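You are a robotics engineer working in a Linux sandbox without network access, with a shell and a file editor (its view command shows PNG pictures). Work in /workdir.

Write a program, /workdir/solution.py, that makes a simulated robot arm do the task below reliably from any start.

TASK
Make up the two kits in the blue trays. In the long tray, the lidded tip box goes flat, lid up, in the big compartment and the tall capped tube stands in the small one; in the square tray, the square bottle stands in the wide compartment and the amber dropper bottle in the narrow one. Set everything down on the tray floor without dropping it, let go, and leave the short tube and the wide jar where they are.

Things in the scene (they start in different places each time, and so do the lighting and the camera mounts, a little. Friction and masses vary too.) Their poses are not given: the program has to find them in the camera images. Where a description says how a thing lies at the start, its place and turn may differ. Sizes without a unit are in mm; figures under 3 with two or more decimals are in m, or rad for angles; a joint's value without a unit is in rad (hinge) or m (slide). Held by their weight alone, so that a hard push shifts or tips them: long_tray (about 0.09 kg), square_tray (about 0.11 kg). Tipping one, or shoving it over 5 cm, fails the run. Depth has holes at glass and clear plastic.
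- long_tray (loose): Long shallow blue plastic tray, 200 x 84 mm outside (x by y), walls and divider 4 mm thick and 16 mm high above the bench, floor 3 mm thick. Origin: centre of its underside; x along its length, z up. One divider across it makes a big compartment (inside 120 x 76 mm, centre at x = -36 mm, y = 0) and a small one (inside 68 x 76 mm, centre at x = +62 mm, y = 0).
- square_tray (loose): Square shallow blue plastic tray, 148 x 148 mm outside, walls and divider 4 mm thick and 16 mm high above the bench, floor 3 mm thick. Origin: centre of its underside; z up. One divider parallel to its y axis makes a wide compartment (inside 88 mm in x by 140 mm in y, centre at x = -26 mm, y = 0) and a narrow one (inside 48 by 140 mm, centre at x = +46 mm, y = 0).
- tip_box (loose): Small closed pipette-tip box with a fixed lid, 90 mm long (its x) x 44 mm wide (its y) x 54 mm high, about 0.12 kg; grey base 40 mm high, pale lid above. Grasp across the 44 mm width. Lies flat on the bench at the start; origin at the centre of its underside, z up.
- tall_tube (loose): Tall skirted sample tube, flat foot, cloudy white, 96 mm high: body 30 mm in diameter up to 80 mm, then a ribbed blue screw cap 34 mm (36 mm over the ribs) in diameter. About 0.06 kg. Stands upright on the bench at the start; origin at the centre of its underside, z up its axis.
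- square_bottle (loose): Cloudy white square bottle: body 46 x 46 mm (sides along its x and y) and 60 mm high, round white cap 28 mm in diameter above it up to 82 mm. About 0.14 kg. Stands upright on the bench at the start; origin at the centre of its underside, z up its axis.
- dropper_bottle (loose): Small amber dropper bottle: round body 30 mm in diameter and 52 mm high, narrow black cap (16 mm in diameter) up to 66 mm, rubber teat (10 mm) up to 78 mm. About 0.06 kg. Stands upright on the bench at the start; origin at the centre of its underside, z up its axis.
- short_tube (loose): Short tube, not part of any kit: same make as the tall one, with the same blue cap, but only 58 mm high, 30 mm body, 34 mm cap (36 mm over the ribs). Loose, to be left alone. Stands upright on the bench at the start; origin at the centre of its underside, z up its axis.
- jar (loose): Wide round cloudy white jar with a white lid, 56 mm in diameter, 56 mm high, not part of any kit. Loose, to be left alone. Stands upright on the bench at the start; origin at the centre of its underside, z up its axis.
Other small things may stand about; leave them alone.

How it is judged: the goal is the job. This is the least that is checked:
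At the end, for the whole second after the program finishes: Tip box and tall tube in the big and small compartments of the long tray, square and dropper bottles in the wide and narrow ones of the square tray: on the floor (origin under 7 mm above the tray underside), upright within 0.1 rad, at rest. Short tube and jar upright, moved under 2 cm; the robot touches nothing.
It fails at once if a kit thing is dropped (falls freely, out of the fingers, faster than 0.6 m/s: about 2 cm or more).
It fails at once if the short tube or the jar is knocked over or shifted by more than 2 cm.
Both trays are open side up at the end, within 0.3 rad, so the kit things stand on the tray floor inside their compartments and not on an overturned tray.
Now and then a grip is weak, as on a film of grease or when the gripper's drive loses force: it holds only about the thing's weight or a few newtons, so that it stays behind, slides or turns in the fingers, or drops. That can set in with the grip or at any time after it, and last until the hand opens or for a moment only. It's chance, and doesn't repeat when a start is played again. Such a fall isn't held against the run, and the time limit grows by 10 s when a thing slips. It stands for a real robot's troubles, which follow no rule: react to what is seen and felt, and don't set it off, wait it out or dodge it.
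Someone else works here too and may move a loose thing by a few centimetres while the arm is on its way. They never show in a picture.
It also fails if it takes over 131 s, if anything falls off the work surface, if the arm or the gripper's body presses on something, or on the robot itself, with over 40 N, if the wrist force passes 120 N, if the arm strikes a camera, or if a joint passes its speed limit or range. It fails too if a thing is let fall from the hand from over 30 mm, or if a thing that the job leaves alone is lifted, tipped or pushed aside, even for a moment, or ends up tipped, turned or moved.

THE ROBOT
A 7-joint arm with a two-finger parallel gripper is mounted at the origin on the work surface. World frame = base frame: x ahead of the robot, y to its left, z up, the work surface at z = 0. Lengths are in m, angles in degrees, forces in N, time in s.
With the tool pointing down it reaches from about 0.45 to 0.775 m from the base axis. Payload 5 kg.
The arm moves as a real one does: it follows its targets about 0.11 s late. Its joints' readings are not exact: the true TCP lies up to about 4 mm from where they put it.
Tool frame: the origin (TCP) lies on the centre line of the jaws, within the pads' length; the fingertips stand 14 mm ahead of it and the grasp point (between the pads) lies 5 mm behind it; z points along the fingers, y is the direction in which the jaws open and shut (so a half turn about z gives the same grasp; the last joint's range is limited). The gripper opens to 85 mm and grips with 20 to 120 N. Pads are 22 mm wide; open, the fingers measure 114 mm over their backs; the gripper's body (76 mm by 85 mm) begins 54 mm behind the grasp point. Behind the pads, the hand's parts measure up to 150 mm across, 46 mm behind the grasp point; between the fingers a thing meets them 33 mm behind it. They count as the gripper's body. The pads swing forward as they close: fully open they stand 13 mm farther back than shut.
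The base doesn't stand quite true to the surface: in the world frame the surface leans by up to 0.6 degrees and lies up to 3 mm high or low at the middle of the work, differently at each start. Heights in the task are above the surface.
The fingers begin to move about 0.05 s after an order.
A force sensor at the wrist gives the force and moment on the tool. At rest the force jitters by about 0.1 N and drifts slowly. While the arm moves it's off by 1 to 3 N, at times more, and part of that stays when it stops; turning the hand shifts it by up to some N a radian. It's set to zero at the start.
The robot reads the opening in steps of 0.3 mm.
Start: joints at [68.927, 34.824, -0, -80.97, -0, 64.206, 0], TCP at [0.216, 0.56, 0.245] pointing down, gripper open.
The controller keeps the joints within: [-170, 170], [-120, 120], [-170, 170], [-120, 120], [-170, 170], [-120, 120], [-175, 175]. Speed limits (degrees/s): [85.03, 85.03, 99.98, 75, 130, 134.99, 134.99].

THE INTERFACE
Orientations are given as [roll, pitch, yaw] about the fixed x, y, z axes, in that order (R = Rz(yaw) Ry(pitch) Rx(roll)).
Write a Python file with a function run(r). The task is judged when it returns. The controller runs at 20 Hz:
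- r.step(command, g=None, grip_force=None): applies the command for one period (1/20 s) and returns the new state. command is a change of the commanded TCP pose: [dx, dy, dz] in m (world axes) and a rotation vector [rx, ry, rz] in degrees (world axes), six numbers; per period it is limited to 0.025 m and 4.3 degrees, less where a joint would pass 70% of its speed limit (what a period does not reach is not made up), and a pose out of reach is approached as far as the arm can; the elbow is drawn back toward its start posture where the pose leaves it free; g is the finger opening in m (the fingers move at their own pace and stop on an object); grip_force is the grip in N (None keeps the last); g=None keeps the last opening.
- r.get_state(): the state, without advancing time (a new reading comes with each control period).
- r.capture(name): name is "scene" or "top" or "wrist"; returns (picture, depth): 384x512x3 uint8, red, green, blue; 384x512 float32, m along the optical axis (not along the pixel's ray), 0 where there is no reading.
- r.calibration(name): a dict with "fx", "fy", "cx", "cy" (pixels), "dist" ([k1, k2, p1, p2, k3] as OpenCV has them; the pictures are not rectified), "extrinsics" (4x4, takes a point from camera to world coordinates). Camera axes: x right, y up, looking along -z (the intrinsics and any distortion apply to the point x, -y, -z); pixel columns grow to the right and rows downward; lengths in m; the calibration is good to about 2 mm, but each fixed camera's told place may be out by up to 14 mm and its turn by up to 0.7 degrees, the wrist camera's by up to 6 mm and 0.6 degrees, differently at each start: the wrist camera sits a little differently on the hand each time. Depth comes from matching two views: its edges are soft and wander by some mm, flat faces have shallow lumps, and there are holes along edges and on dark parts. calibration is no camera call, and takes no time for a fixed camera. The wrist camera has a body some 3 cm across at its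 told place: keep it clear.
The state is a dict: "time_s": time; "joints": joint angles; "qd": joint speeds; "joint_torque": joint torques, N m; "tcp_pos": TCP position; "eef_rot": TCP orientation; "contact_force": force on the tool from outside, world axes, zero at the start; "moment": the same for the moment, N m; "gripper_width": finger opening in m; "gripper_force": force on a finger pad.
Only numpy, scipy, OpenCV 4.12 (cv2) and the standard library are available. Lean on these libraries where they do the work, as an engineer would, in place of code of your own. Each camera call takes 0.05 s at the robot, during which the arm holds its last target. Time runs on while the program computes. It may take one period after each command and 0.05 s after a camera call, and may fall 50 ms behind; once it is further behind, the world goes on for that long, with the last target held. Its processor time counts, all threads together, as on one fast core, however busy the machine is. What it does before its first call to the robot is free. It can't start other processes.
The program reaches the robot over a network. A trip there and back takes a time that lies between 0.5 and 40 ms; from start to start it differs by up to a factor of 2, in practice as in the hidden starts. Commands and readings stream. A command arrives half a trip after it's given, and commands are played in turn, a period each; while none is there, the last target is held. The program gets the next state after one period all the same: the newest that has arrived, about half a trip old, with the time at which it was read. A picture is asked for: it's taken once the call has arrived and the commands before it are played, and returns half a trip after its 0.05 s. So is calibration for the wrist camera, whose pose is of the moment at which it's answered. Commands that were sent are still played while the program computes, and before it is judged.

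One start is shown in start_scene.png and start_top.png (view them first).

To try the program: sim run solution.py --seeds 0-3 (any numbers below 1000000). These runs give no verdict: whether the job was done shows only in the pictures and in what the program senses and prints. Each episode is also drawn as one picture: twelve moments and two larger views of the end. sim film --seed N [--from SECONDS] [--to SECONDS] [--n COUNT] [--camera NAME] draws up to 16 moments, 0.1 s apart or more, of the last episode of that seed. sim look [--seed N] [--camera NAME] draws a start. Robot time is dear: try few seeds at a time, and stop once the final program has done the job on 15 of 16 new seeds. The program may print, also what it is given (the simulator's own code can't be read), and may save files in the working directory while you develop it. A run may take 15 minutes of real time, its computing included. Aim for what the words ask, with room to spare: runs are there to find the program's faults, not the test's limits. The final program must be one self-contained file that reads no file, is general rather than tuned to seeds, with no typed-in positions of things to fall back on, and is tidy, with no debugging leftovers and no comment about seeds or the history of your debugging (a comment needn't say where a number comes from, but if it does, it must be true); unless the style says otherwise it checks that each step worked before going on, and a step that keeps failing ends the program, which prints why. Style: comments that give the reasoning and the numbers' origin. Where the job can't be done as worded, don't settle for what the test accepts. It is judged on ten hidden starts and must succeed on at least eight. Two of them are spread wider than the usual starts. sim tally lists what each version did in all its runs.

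View /workdir/start_scene.png

View /workdir/start_top.png

```bash
cd /workdir; ls -la; sim --help; sim run --help; sim look --help; sim film --help; nproc; python3 -c "import numpy,scipy,cv2;print(numpy.__version__,scipy.__version__,cv2.__version__)"
```

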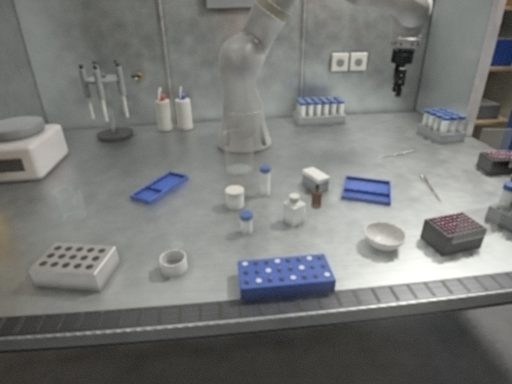

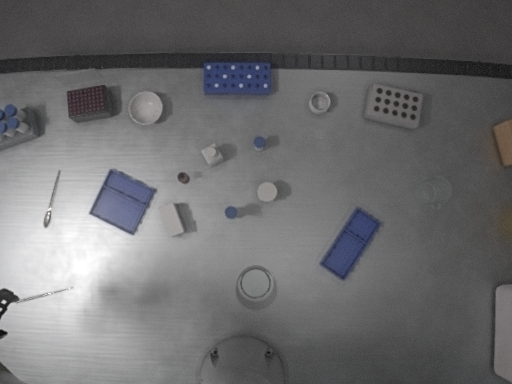

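```text
total 484
drwxr-xr-x  3 agent agent   4096 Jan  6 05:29 .
drwxr-xr-x 23 root  root    4096 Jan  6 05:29 ..
drwxr-xr-x  2 agent agent   4096 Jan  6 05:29 pics
-rw-r--r--  1 agent agent 237530 Jan  1  1970 start_scene.png
-rw-r--r--  1 agent agent 242822 Jan  1  1970 start_top.png
usage: sim [-h] {run,look,film,tally} ...

positional arguments:
  {run,look,film,tally}

options:
  -h, --help            show this help message and exit
usage: sim run [-h] [--seeds SEEDS] [--film] program

positional arguments:
  program

options:
  -h, --help     show this help message and exit
  --seeds SEEDS
  --film
usage: sim look [-h] [--seed SEED] [--camera CAMERA]

options:
  -h, --help       show this help message and exit
  --seed SEED
  --camera CAMERA
usage: sim film [-h] [--seed SEED] [--from START] [--to STOP] [--n N]
                [--camera CAMERA]

options:
  -h, --help       show this help message and exit
  --seed SEED
  --from START
  --to STOP
  --n N
  --camera CAMERA
4
2.3.5 1.16.1 4.12.0
```

```bash
cd /workdir; mkdir -p data; cat > grab.py <<'E'
import numpy as np, pickle, time, os
def run(r):
    s=r.get_state(); print(s)
    d={'state':s}
    for n in ['scene','top','wrist']:
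        d[n]=r.capture(n)+(r.calibration(n),)
        print(n,d[n][2])
    k=len([f for f in os.listdir('data') if f.startswith('g')])
    pickle.dump(d,open('data/g%d.pkl'%k,'wb'))
E
time sim run grab.py --seeds 0-1; ls data pics; sim look --seed 2 --camera top; sim tally
```

```text
seed 0: ran (1.47 s)
  peaks (forces smoothed over 0.04 s; joint_speed as a share of its limit): {'wrist_N': 0.02, 'joint_speed': 0.0}
  printed:
    {'time_s': 0.0, 'joints': array([ 6.89251039e+01,  3.48234251e+01,  3.29480732e-03, -8.09697157e+01,
           -7.28706299e-06,  6.42011838e+01,  3.25225034e-03]), 'qd': array([-0.04685013, -0.02024557, -0.03422129, -0.00730232,  0.02666707,
            0.08091392,  0.00560095]), 'joint_torque': array([-1.65289971e-01, -5.85464481e+01, -4.89255711e-01,  2.38093654e+01,
           -6.43521985e-01,  2.21123599e-02,  2.88144568e-02]), 'tcp_pos': array([0.21572911, 0.55989437, 0.24533531]), 'eef_rot': array([-1.79998125e+02, -5.67524486e-03,  6.89245594e+01]), 'contact_force': array([0., 0., 0.]), 'moment': array([-0.00136607, -0.00088362, -0.00205479]), 'gripper_force': 0.0, 'gripper_width': 0.08552599999999999}
    scene {'fx': 338.41667904496325, 'fy': 338.41667904496325, 'cx': 249.153820703963, 'cy': 190.07302544772946, 'dist': array([-0.05494027,  0.        ,  0.        ,  0.        ,  0.        ]), 'extrinsics': array([[ 0.11544204, -0.48586132,  0.86637862,  1.41630786],
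           [ 0.99318447,  0.04236169, -0.10858225, -0.11626672],
           [ 0.01605465,  0.87300874,  0.48744024,  0.54635696],
           [ 0.        ,  0.        ,  0.        ,  1.        ]])}
    top {'fx': 410.64810627601184, 'fy': 410.64810627601184, 'cx': 251.53770236573766, 'cy': 197.98537300523884, 'dist': array([-0.13296587,  0.        ,  0.        ,  0.        ,  0.        ]), 'extrinsics': array([[-0.01303737,  0.99685248, -0.07819953,  0.44749904],
           [-0.99990672, -0.01331572, -0.00303908, -0.02212478],
           [-0.00407079,  0.07815262,  0.9969331 ,  1.17842092],
           [ 0.        ,  0.        ,  0.        ,  1.        ]])}
    wrist {'fx': 315.0784460760707, 'fy': 315.0784460760707, 'cx': 255.38171966415132, 'cy': 190.80269155223874, 'dist': array([-0.00348475,  0.        ,  0.        ,  0.        ,  0.        ]), 'extrinsics': array([[ 0.93314191,  0.34506045,  0.10089334,  0.25210139],
           [-0.35950646,  0.89652312,  0.2588463 ,  0.62051311],
           [-0.0011356 , -0.27781213,  0.96063475,  0.3732634 ],
           [ 0.        ,  0.        ,  0.        ,  1.        ]])}
seed 1: ran (1.47 s)
  peaks (forces smoothed over 0.04 s; joint_speed as a share of its limit): {'wrist_N': 0.03, 'joint_speed': 0.0}
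  printed:
    {'time_s': 0.0, 'joints': array([ 6.89271829e+01,  3.48253368e+01,  3.85600397e-04, -8.09717891e+01,
            5.88320486e-04,  6.42067002e+01, -8.73437457e-04]), 'qd': array([-0.03700506,  0.00068327,  0.06790112,  0.05774463,  0.03255971,
            0.07550466,  0.03182762]), 'joint_torque': array([-4.75081477e-01, -5.82128308e+01, -6.18213908e-01,  2.39690784e+01,
           -6.31980139e-01,  1.00366776e-02,  2.83236658e-02]), 'tcp_pos': array([0.21571551, 0.55984825, 0.24530226]), 'eef_rot': array([-1.79999250e+02,  3.82615624e-03,  6.89281169e+01]), 'contact_force': array([0., 0., 0.]), 'moment': array([ 0.00202768, -0.00463924,  0.00137257]), 'gripper_force': 0.0, 'gripper_width': 0.08552599999999999}
    scene {'fx': 338.41667904496325, 'fy': 338.41667904496325, 'cx': 249.153820703963, 'cy': 190.07302544772946, 'dist': array([-0.05494027,  0.        ,  0.        ,  0.        ,  0.        ]), 'extrinsics': array([[ 0.14230981, -0.45624646,  0.8784003 ,  1.42655336],
           [ 0.98976742,  0.05625944, -0.13113093, -0.13203068],
           [ 0.01040972,  0.88807322,  0.45958415,  0.49088663],
           [ 0.        ,  0.        ,  0.        ,  1.        ]])}
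    top {'fx': 410.64810627601184, 'fy': 410.64810627601184, 'cx': 251.53770236573766, 'cy': 197.98537300523884, 'dist': array([-0.13296587,  0.        ,  0.        ,  0.        ,  0.        ]), 'extrinsics': array([[-0.01991016,  0.99655017, -0.0805689 ,  0.42975885],
           [-0.99977694, -0.02041293, -0.00542143, -0.0013204 ],
           [-0.00704738,  0.08044298,  0.9967343 ,  1.19120609],
           [ 0.        ,  0.        ,  0.        ,  1.        ]])}
    wrist {'fx': 315.0784460760707, 'fy': 315.0784460760707, 'cx': 255.38171966415132, 'cy': 190.80269155223874, 'dist': array([-0.00348475,  0.        ,  0.        ,  0.        ,  0.        ]), 'extrinsics': array([[ 0.93314191,  0.34506042,  0.10089339,  0.25209775],
           [-0.35950644,  0.89652304,  0.25884658,  0.62051485],
           [-0.00113554, -0.27781241,  0.96063467,  0.37326133],
           [ 0.        ,  0.        ,  0.        ,  1.        ]])}
2 run
data:
g0.pkl
g1.pkl

pics:
picture: /workdir/pics/look_1.png
version 1, grab.py: 2 runs, on seeds 0-1; peak wrist force 0 N, highest fall 0 mm, largest shift of a thing to be left alone 0 mm
The program as it stands hasn't run.

real	0m5.606s
user	0m0.023s
sys	0m0.009s
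```

```bash
cd /workdir; for s in 3 4 5 6 7 8 9; do sim look --seed $s --camera top; done; python3 -c "
import cv2,numpy as np,glob
im=[cv2.imread('pics/look_%d.png'%i) for i in range(1,9)]
print(im[0].shape)
cv2.imwrite('m.png',np.vstack([np.hstack(im[i:i+3]) for i in (0,3,5)]))
import pickle
d=pickle.load(open('data/g0.pkl','rb'))
rows=[]
for n in ['scene','top']:
    c,z,cal=d[n]
    v,u=np.mgrid[:384,:512]
    K=np.array([[cal['fx'],0,cal['cx']],[0,cal['fy'],cal['cy']],[0,0,1]])
    p=cv2.undistortPoints(np.stack([u,v],-1).reshape(-1,1,2).astype(np.float32),K,cal['dist']).reshape(384,512,2)
    P=np.stack([p[...,0]*z,-p[...,1]*z,-z],-1)@cal['extrinsics'][:3,:3].T+cal['extrinsics'][:3,3]
    h=cv2.applyColorMap(np.clip((P[...,2]+.02)/.13*255,0,255).astype(np.uint8),cv2.COLORMAP_TURBO);h[z==0]=0
    rows.append(np.hstack([c[...,::-1],h]))
cv2.imwrite('d.png',cv2.resize(np.vstack(rows),None,fx=1.8,fy=1.8))
"
```

View /workdir/m.png

View /workdir/d.png

```text
picture: /workdir/pics/look_2.png
picture: /workdir/pics/look_3.png
picture: /workdir/pics/look_4.png
picture: /workdir/pics/look_5.png
picture: /workdir/pics/look_6.png
picture: /workdir/pics/look_7.png
picture: /workdir/pics/look_8.png
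(384, 512, 3)
```

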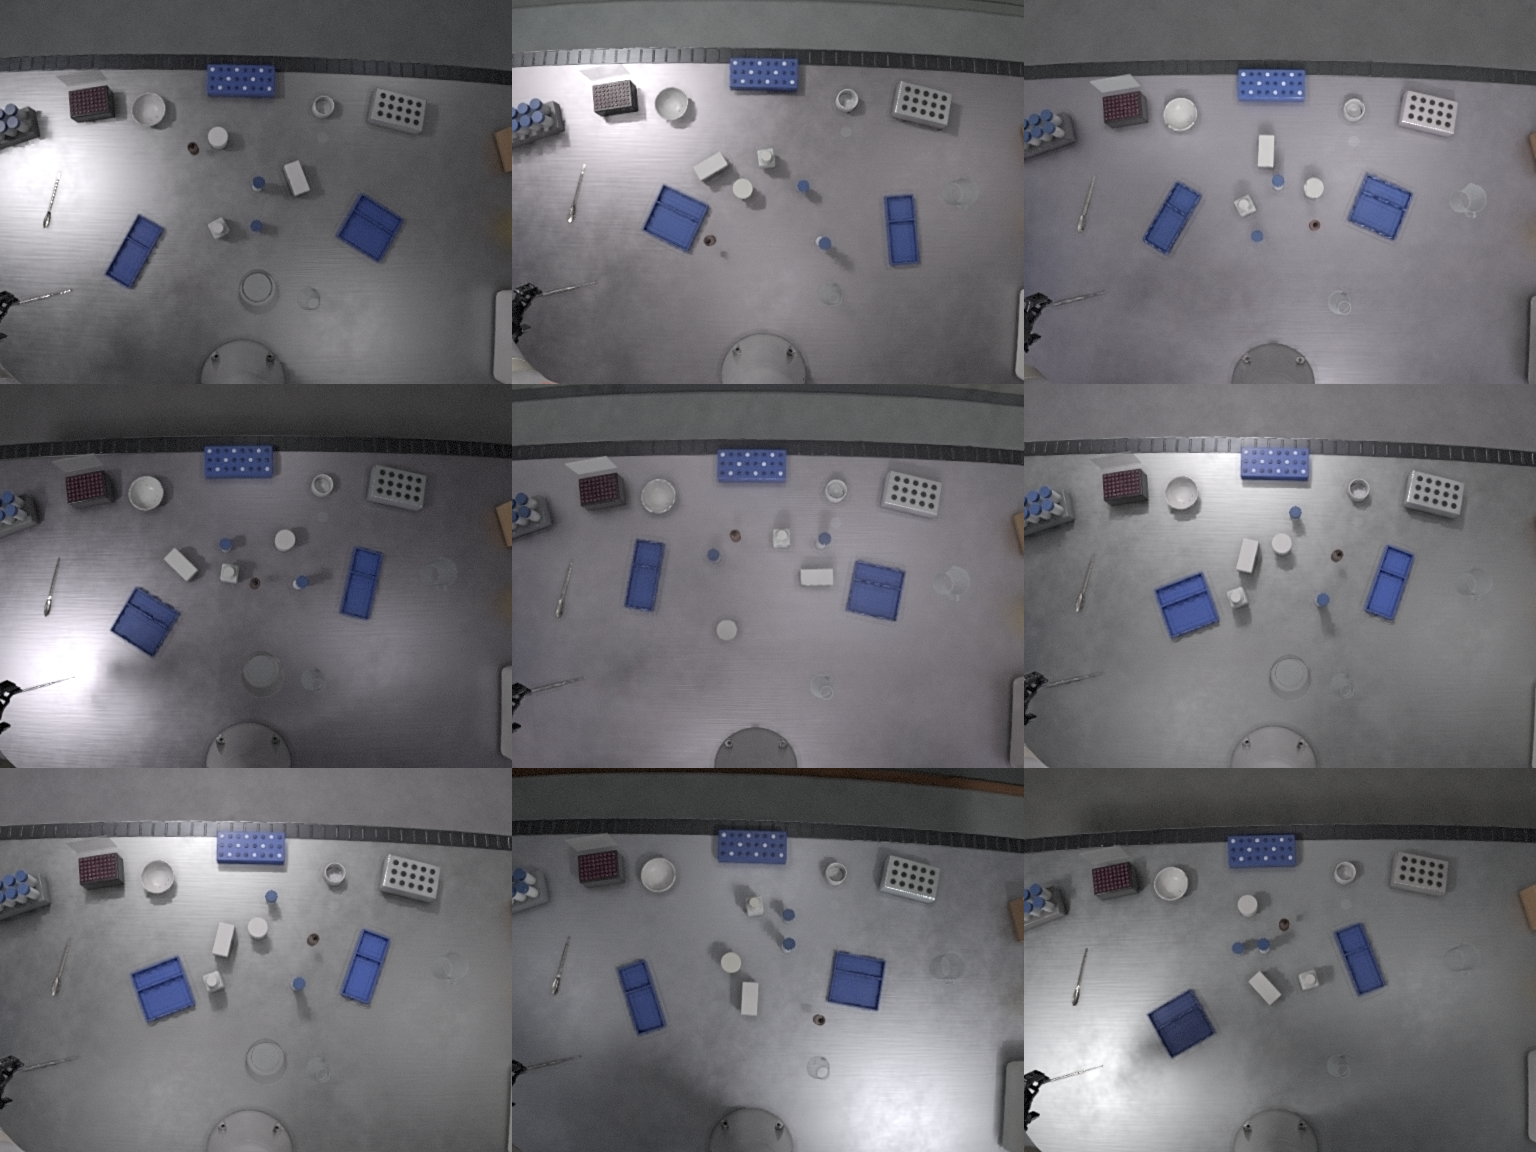

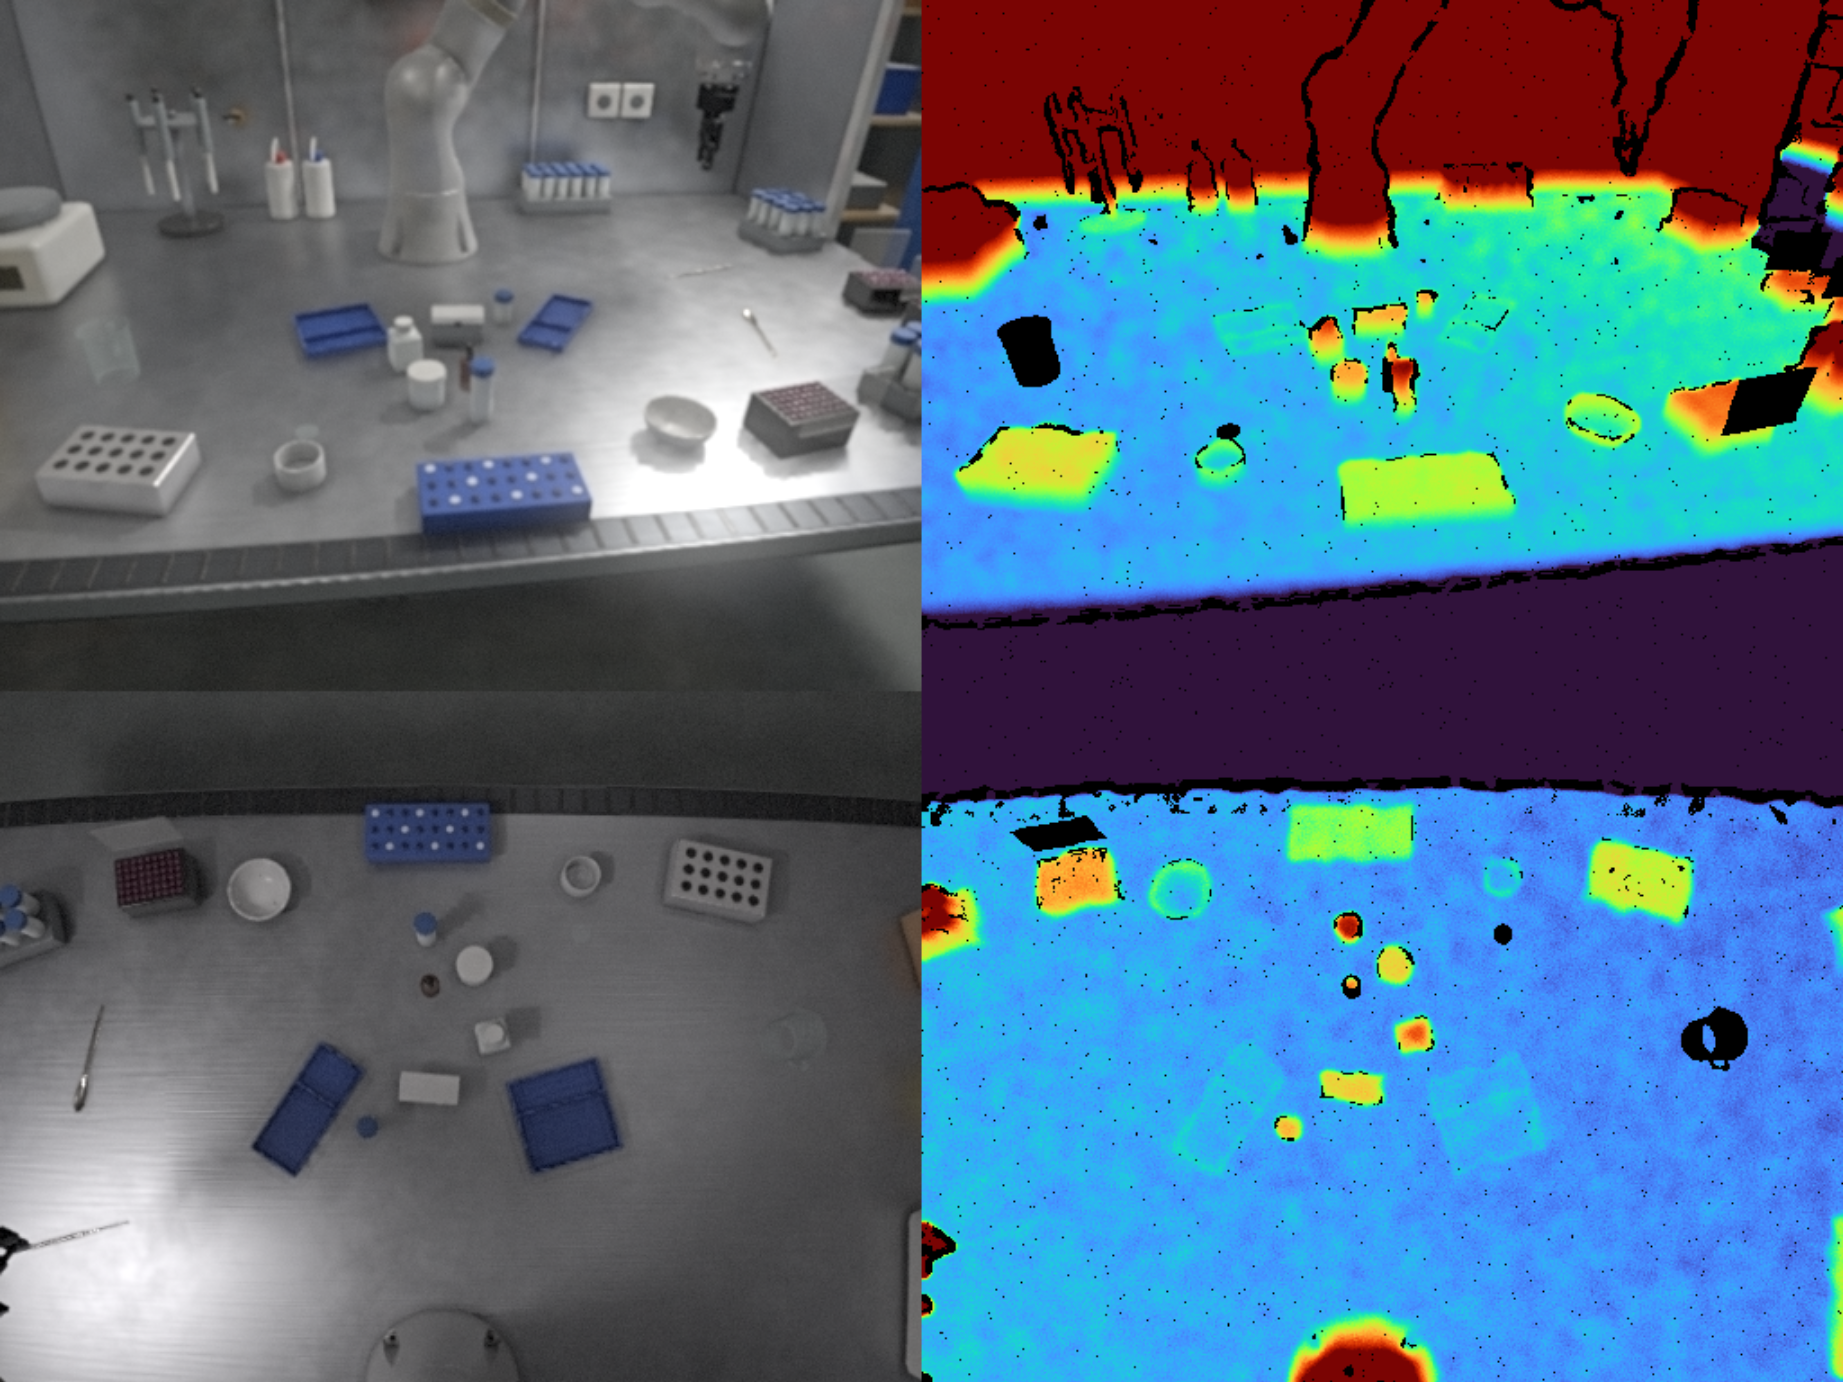

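```bash
cd /workdir; cat > grab2.py <<'E'
import numpy as np, pickle, time, os
from scipy.spatial.transform import Rotation as Ro
def run(r):
    s=r.get_state()
    d={'state':s,'w':[],'log':[]}
    for n in ['scene','top']:
        d[n]=r.capture(n)+(r.calibration(n),)
    cur=np.r_[s['tcp_pos'],s['eef_rot'][2]]
    def go(t,g=None):
        nonlocal cur
        t=np.array(t,float);D=t-cur
        n=int(max(np.linalg.norm(D[:3])/.007,abs(D[3])/2.8,8))
        for i in range(n):
            f=lambda u:u-np.sin(2*np.pi*u)/2/np.pi*.5
            k=f((i+1)/n)-f(i/n)
            st=r.step([*(D[:3]*k),0,0,D[3]*k],g);d['log'].append((cur+D*f((i+1)/n),st))
        for i in range(10): st=r.step([0]*6,g);d['log'].append((t,st))
        cur=t
        d['w'].append((st,r.capture('wrist')+(r.calibration('wrist'),)))
        print(t,st['tcp_pos'].round(4),st['eef_rot'].round(2),st['contact_force'].round(2),st['gripper_width'],st['gripper_force'])
    go([.5,.28,.25,20]);go([.5,.28,.16,20]);go([.58,0,.25,0]);go([.58,0,.16,0]);go([.58,0,.16,0],0.0);go([.58,0,.16,90],.085);go([.58,0,.16,-90]);go([.5,-.28,.16,-30])
    for n in ['scene','top']:
        d[n+'2']=r.capture(n)+(r.calibration(n),)
    k=len([f for f in os.listdir('data') if f.startswith('w')])
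    pickle.dump(d,open('data/w%d.pkl'%k,'wb'))
E
time sim run grab2.py --seeds 0,5; cat > vis.py <<'E'
import cv2,numpy as np,pickle
def cloud(c,z,cal):
    v,u=np.mgrid[:384,:512]
    K=np.array([[cal['fx'],0,cal['cx']],[0,cal['fy'],cal['cy']],[0,0,1]])
    p=cv2.undistortPoints(np.stack([u,v],-1).reshape(-1,1,2).astype(np.float32),K,cal['dist']).reshape(384,512,2)
    return np.stack([p[...,0]*z,-p[...,1]*z,-z],-1)@cal['extrinsics'][:3,:3].T+cal['extrinsics'][:3,3]
def pair(c,z,cal):
    P=cloud(c,z,cal)
    h=cv2.applyColorMap(np.clip((P[...,2]+.02)/.13*255,0,255).astype(np.uint8),cv2.COLORMAP_TURBO);h[z==0]=0
    return np.hstack([c[...,::-1],h])
E
python3 -c "
from vis import *
d=pickle.load(open('data/w0.pkl','rb'))
p=[pair(*w[1]) for w in d['w']]
cv2.imwrite('d.png',np.vstack([np.hstack(p[i:i+2]) for i in range(0,8,2)]))
"
```

View /workdir/d.png

```text
seed 0: ran (19.46 s)
  peaks (forces smoothed over 0.04 s; joint_speed as a share of its limit): {'wrist_N': 1.9, 'joint_speed': 0.55}
  printed:
    [ 0.5   0.28  0.25 20.  ] [0.5  0.28 0.25] [-180.    0.   20.] [ 1.73 -1.2  -0.18] 0.08552599999999999 0.0
    [ 0.5   0.28  0.16 20.  ] [0.5  0.28 0.16] [-180.    0.   20.] [ 1.77 -1.16 -0.1 ] 0.08552599999999999 0.0
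    [0.58 0.   0.25 0.  ] [ 0.58 -0.    0.25] [-180.   -0.    0.] [ 1.93 -1.8  -0.09] 0.08552599999999999 0.0
    [0.58 0.   0.16 0.  ] [ 0.58 -0.    0.16] [180.  -0.   0.] [ 2.11 -1.94  0.07] 0.08552599999999999 0.0
    [0.58 0.   0.16 0.  ] [ 0.58 -0.    0.16] [1.8e+02 1.0e-02 0.0e+00] [ 2.06 -1.99  0.1 ] 0.0 0.0
    [ 0.58  0.    0.16 90.  ] [ 0.58 -0.    0.16] [180.  -0.  90.] [-1.1   0.07  0.05] 0.084952 0.0
    [  0.58   0.     0.16 -90.  ] [ 0.58 -0.    0.16] [-180.    0.  -90.] [-0.05 -5.11  0.01] 0.084952 0.0
    [  0.5   -0.28   0.16 -30.  ] [ 0.5  -0.28  0.16] [180.  -0. -30.] [ 1.78 -3.19 -0.04] 0.084952 0.0
seed 5: ran (19.47 s)
  peaks (forces smoothed over 0.04 s; joint_speed as a share of its limit): {'wrist_N': 1.85, 'joint_speed': 0.55}
  printed:
    [ 0.5   0.28  0.25 20.  ] [0.5  0.28 0.25] [-180.      0.     19.99] [ 0.74 -0.13 -0.01] 0.08552599999999999 0.0
    [ 0.5   0.28  0.16 20.  ] [0.5001 0.28   0.16  ] [180.    -0.    19.99] [ 0.86 -0.21  0.05] 0.08552599999999999 0.0
    [0.58 0.   0.25 0.  ] [0.58 0.   0.25] [-1.8e+02  0.0e+00 -1.0e-02] [ 1.16 -0.31 -0.05] 0.08552599999999999 0.0
    [0.58 0.   0.16 0.  ] [ 0.58 -0.    0.16] [ 1.8e+02 -0.0e+00 -1.0e-02] [ 1.09 -0.22  0.11] 0.08552599999999999 0.0
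    [0.58 0.   0.16 0.  ] [0.58 0.   0.16] [-1.8e+02  0.0e+00 -1.0e-02] [ 1.12 -0.29  0.17] 0.0 0.0
    [ 0.58  0.    0.16 90.  ] [0.58 0.   0.16] [-180.   -0.   90.] [-0.31 -0.19  0.04] 0.084952 0.0
    [  0.58   0.     0.16 -90.  ] [0.58 0.   0.16] [180.   0. -90.] [ 0.98 -1.85  0.11] 0.084952 0.0
    [  0.5   -0.28   0.16 -30.  ] [ 0.5  -0.28  0.16] [-180.    0.  -30.] [ 1.36 -0.77 -0.13] 0.084952 0.0
seed 0 drawn, picture: /workdir/pics/film_4_0.png
seed 5 drawn, picture: /workdir/pics/film_4_5.png
2 run

real	0m25.367s
user	0m0.042s
sys	0m0.008s
```

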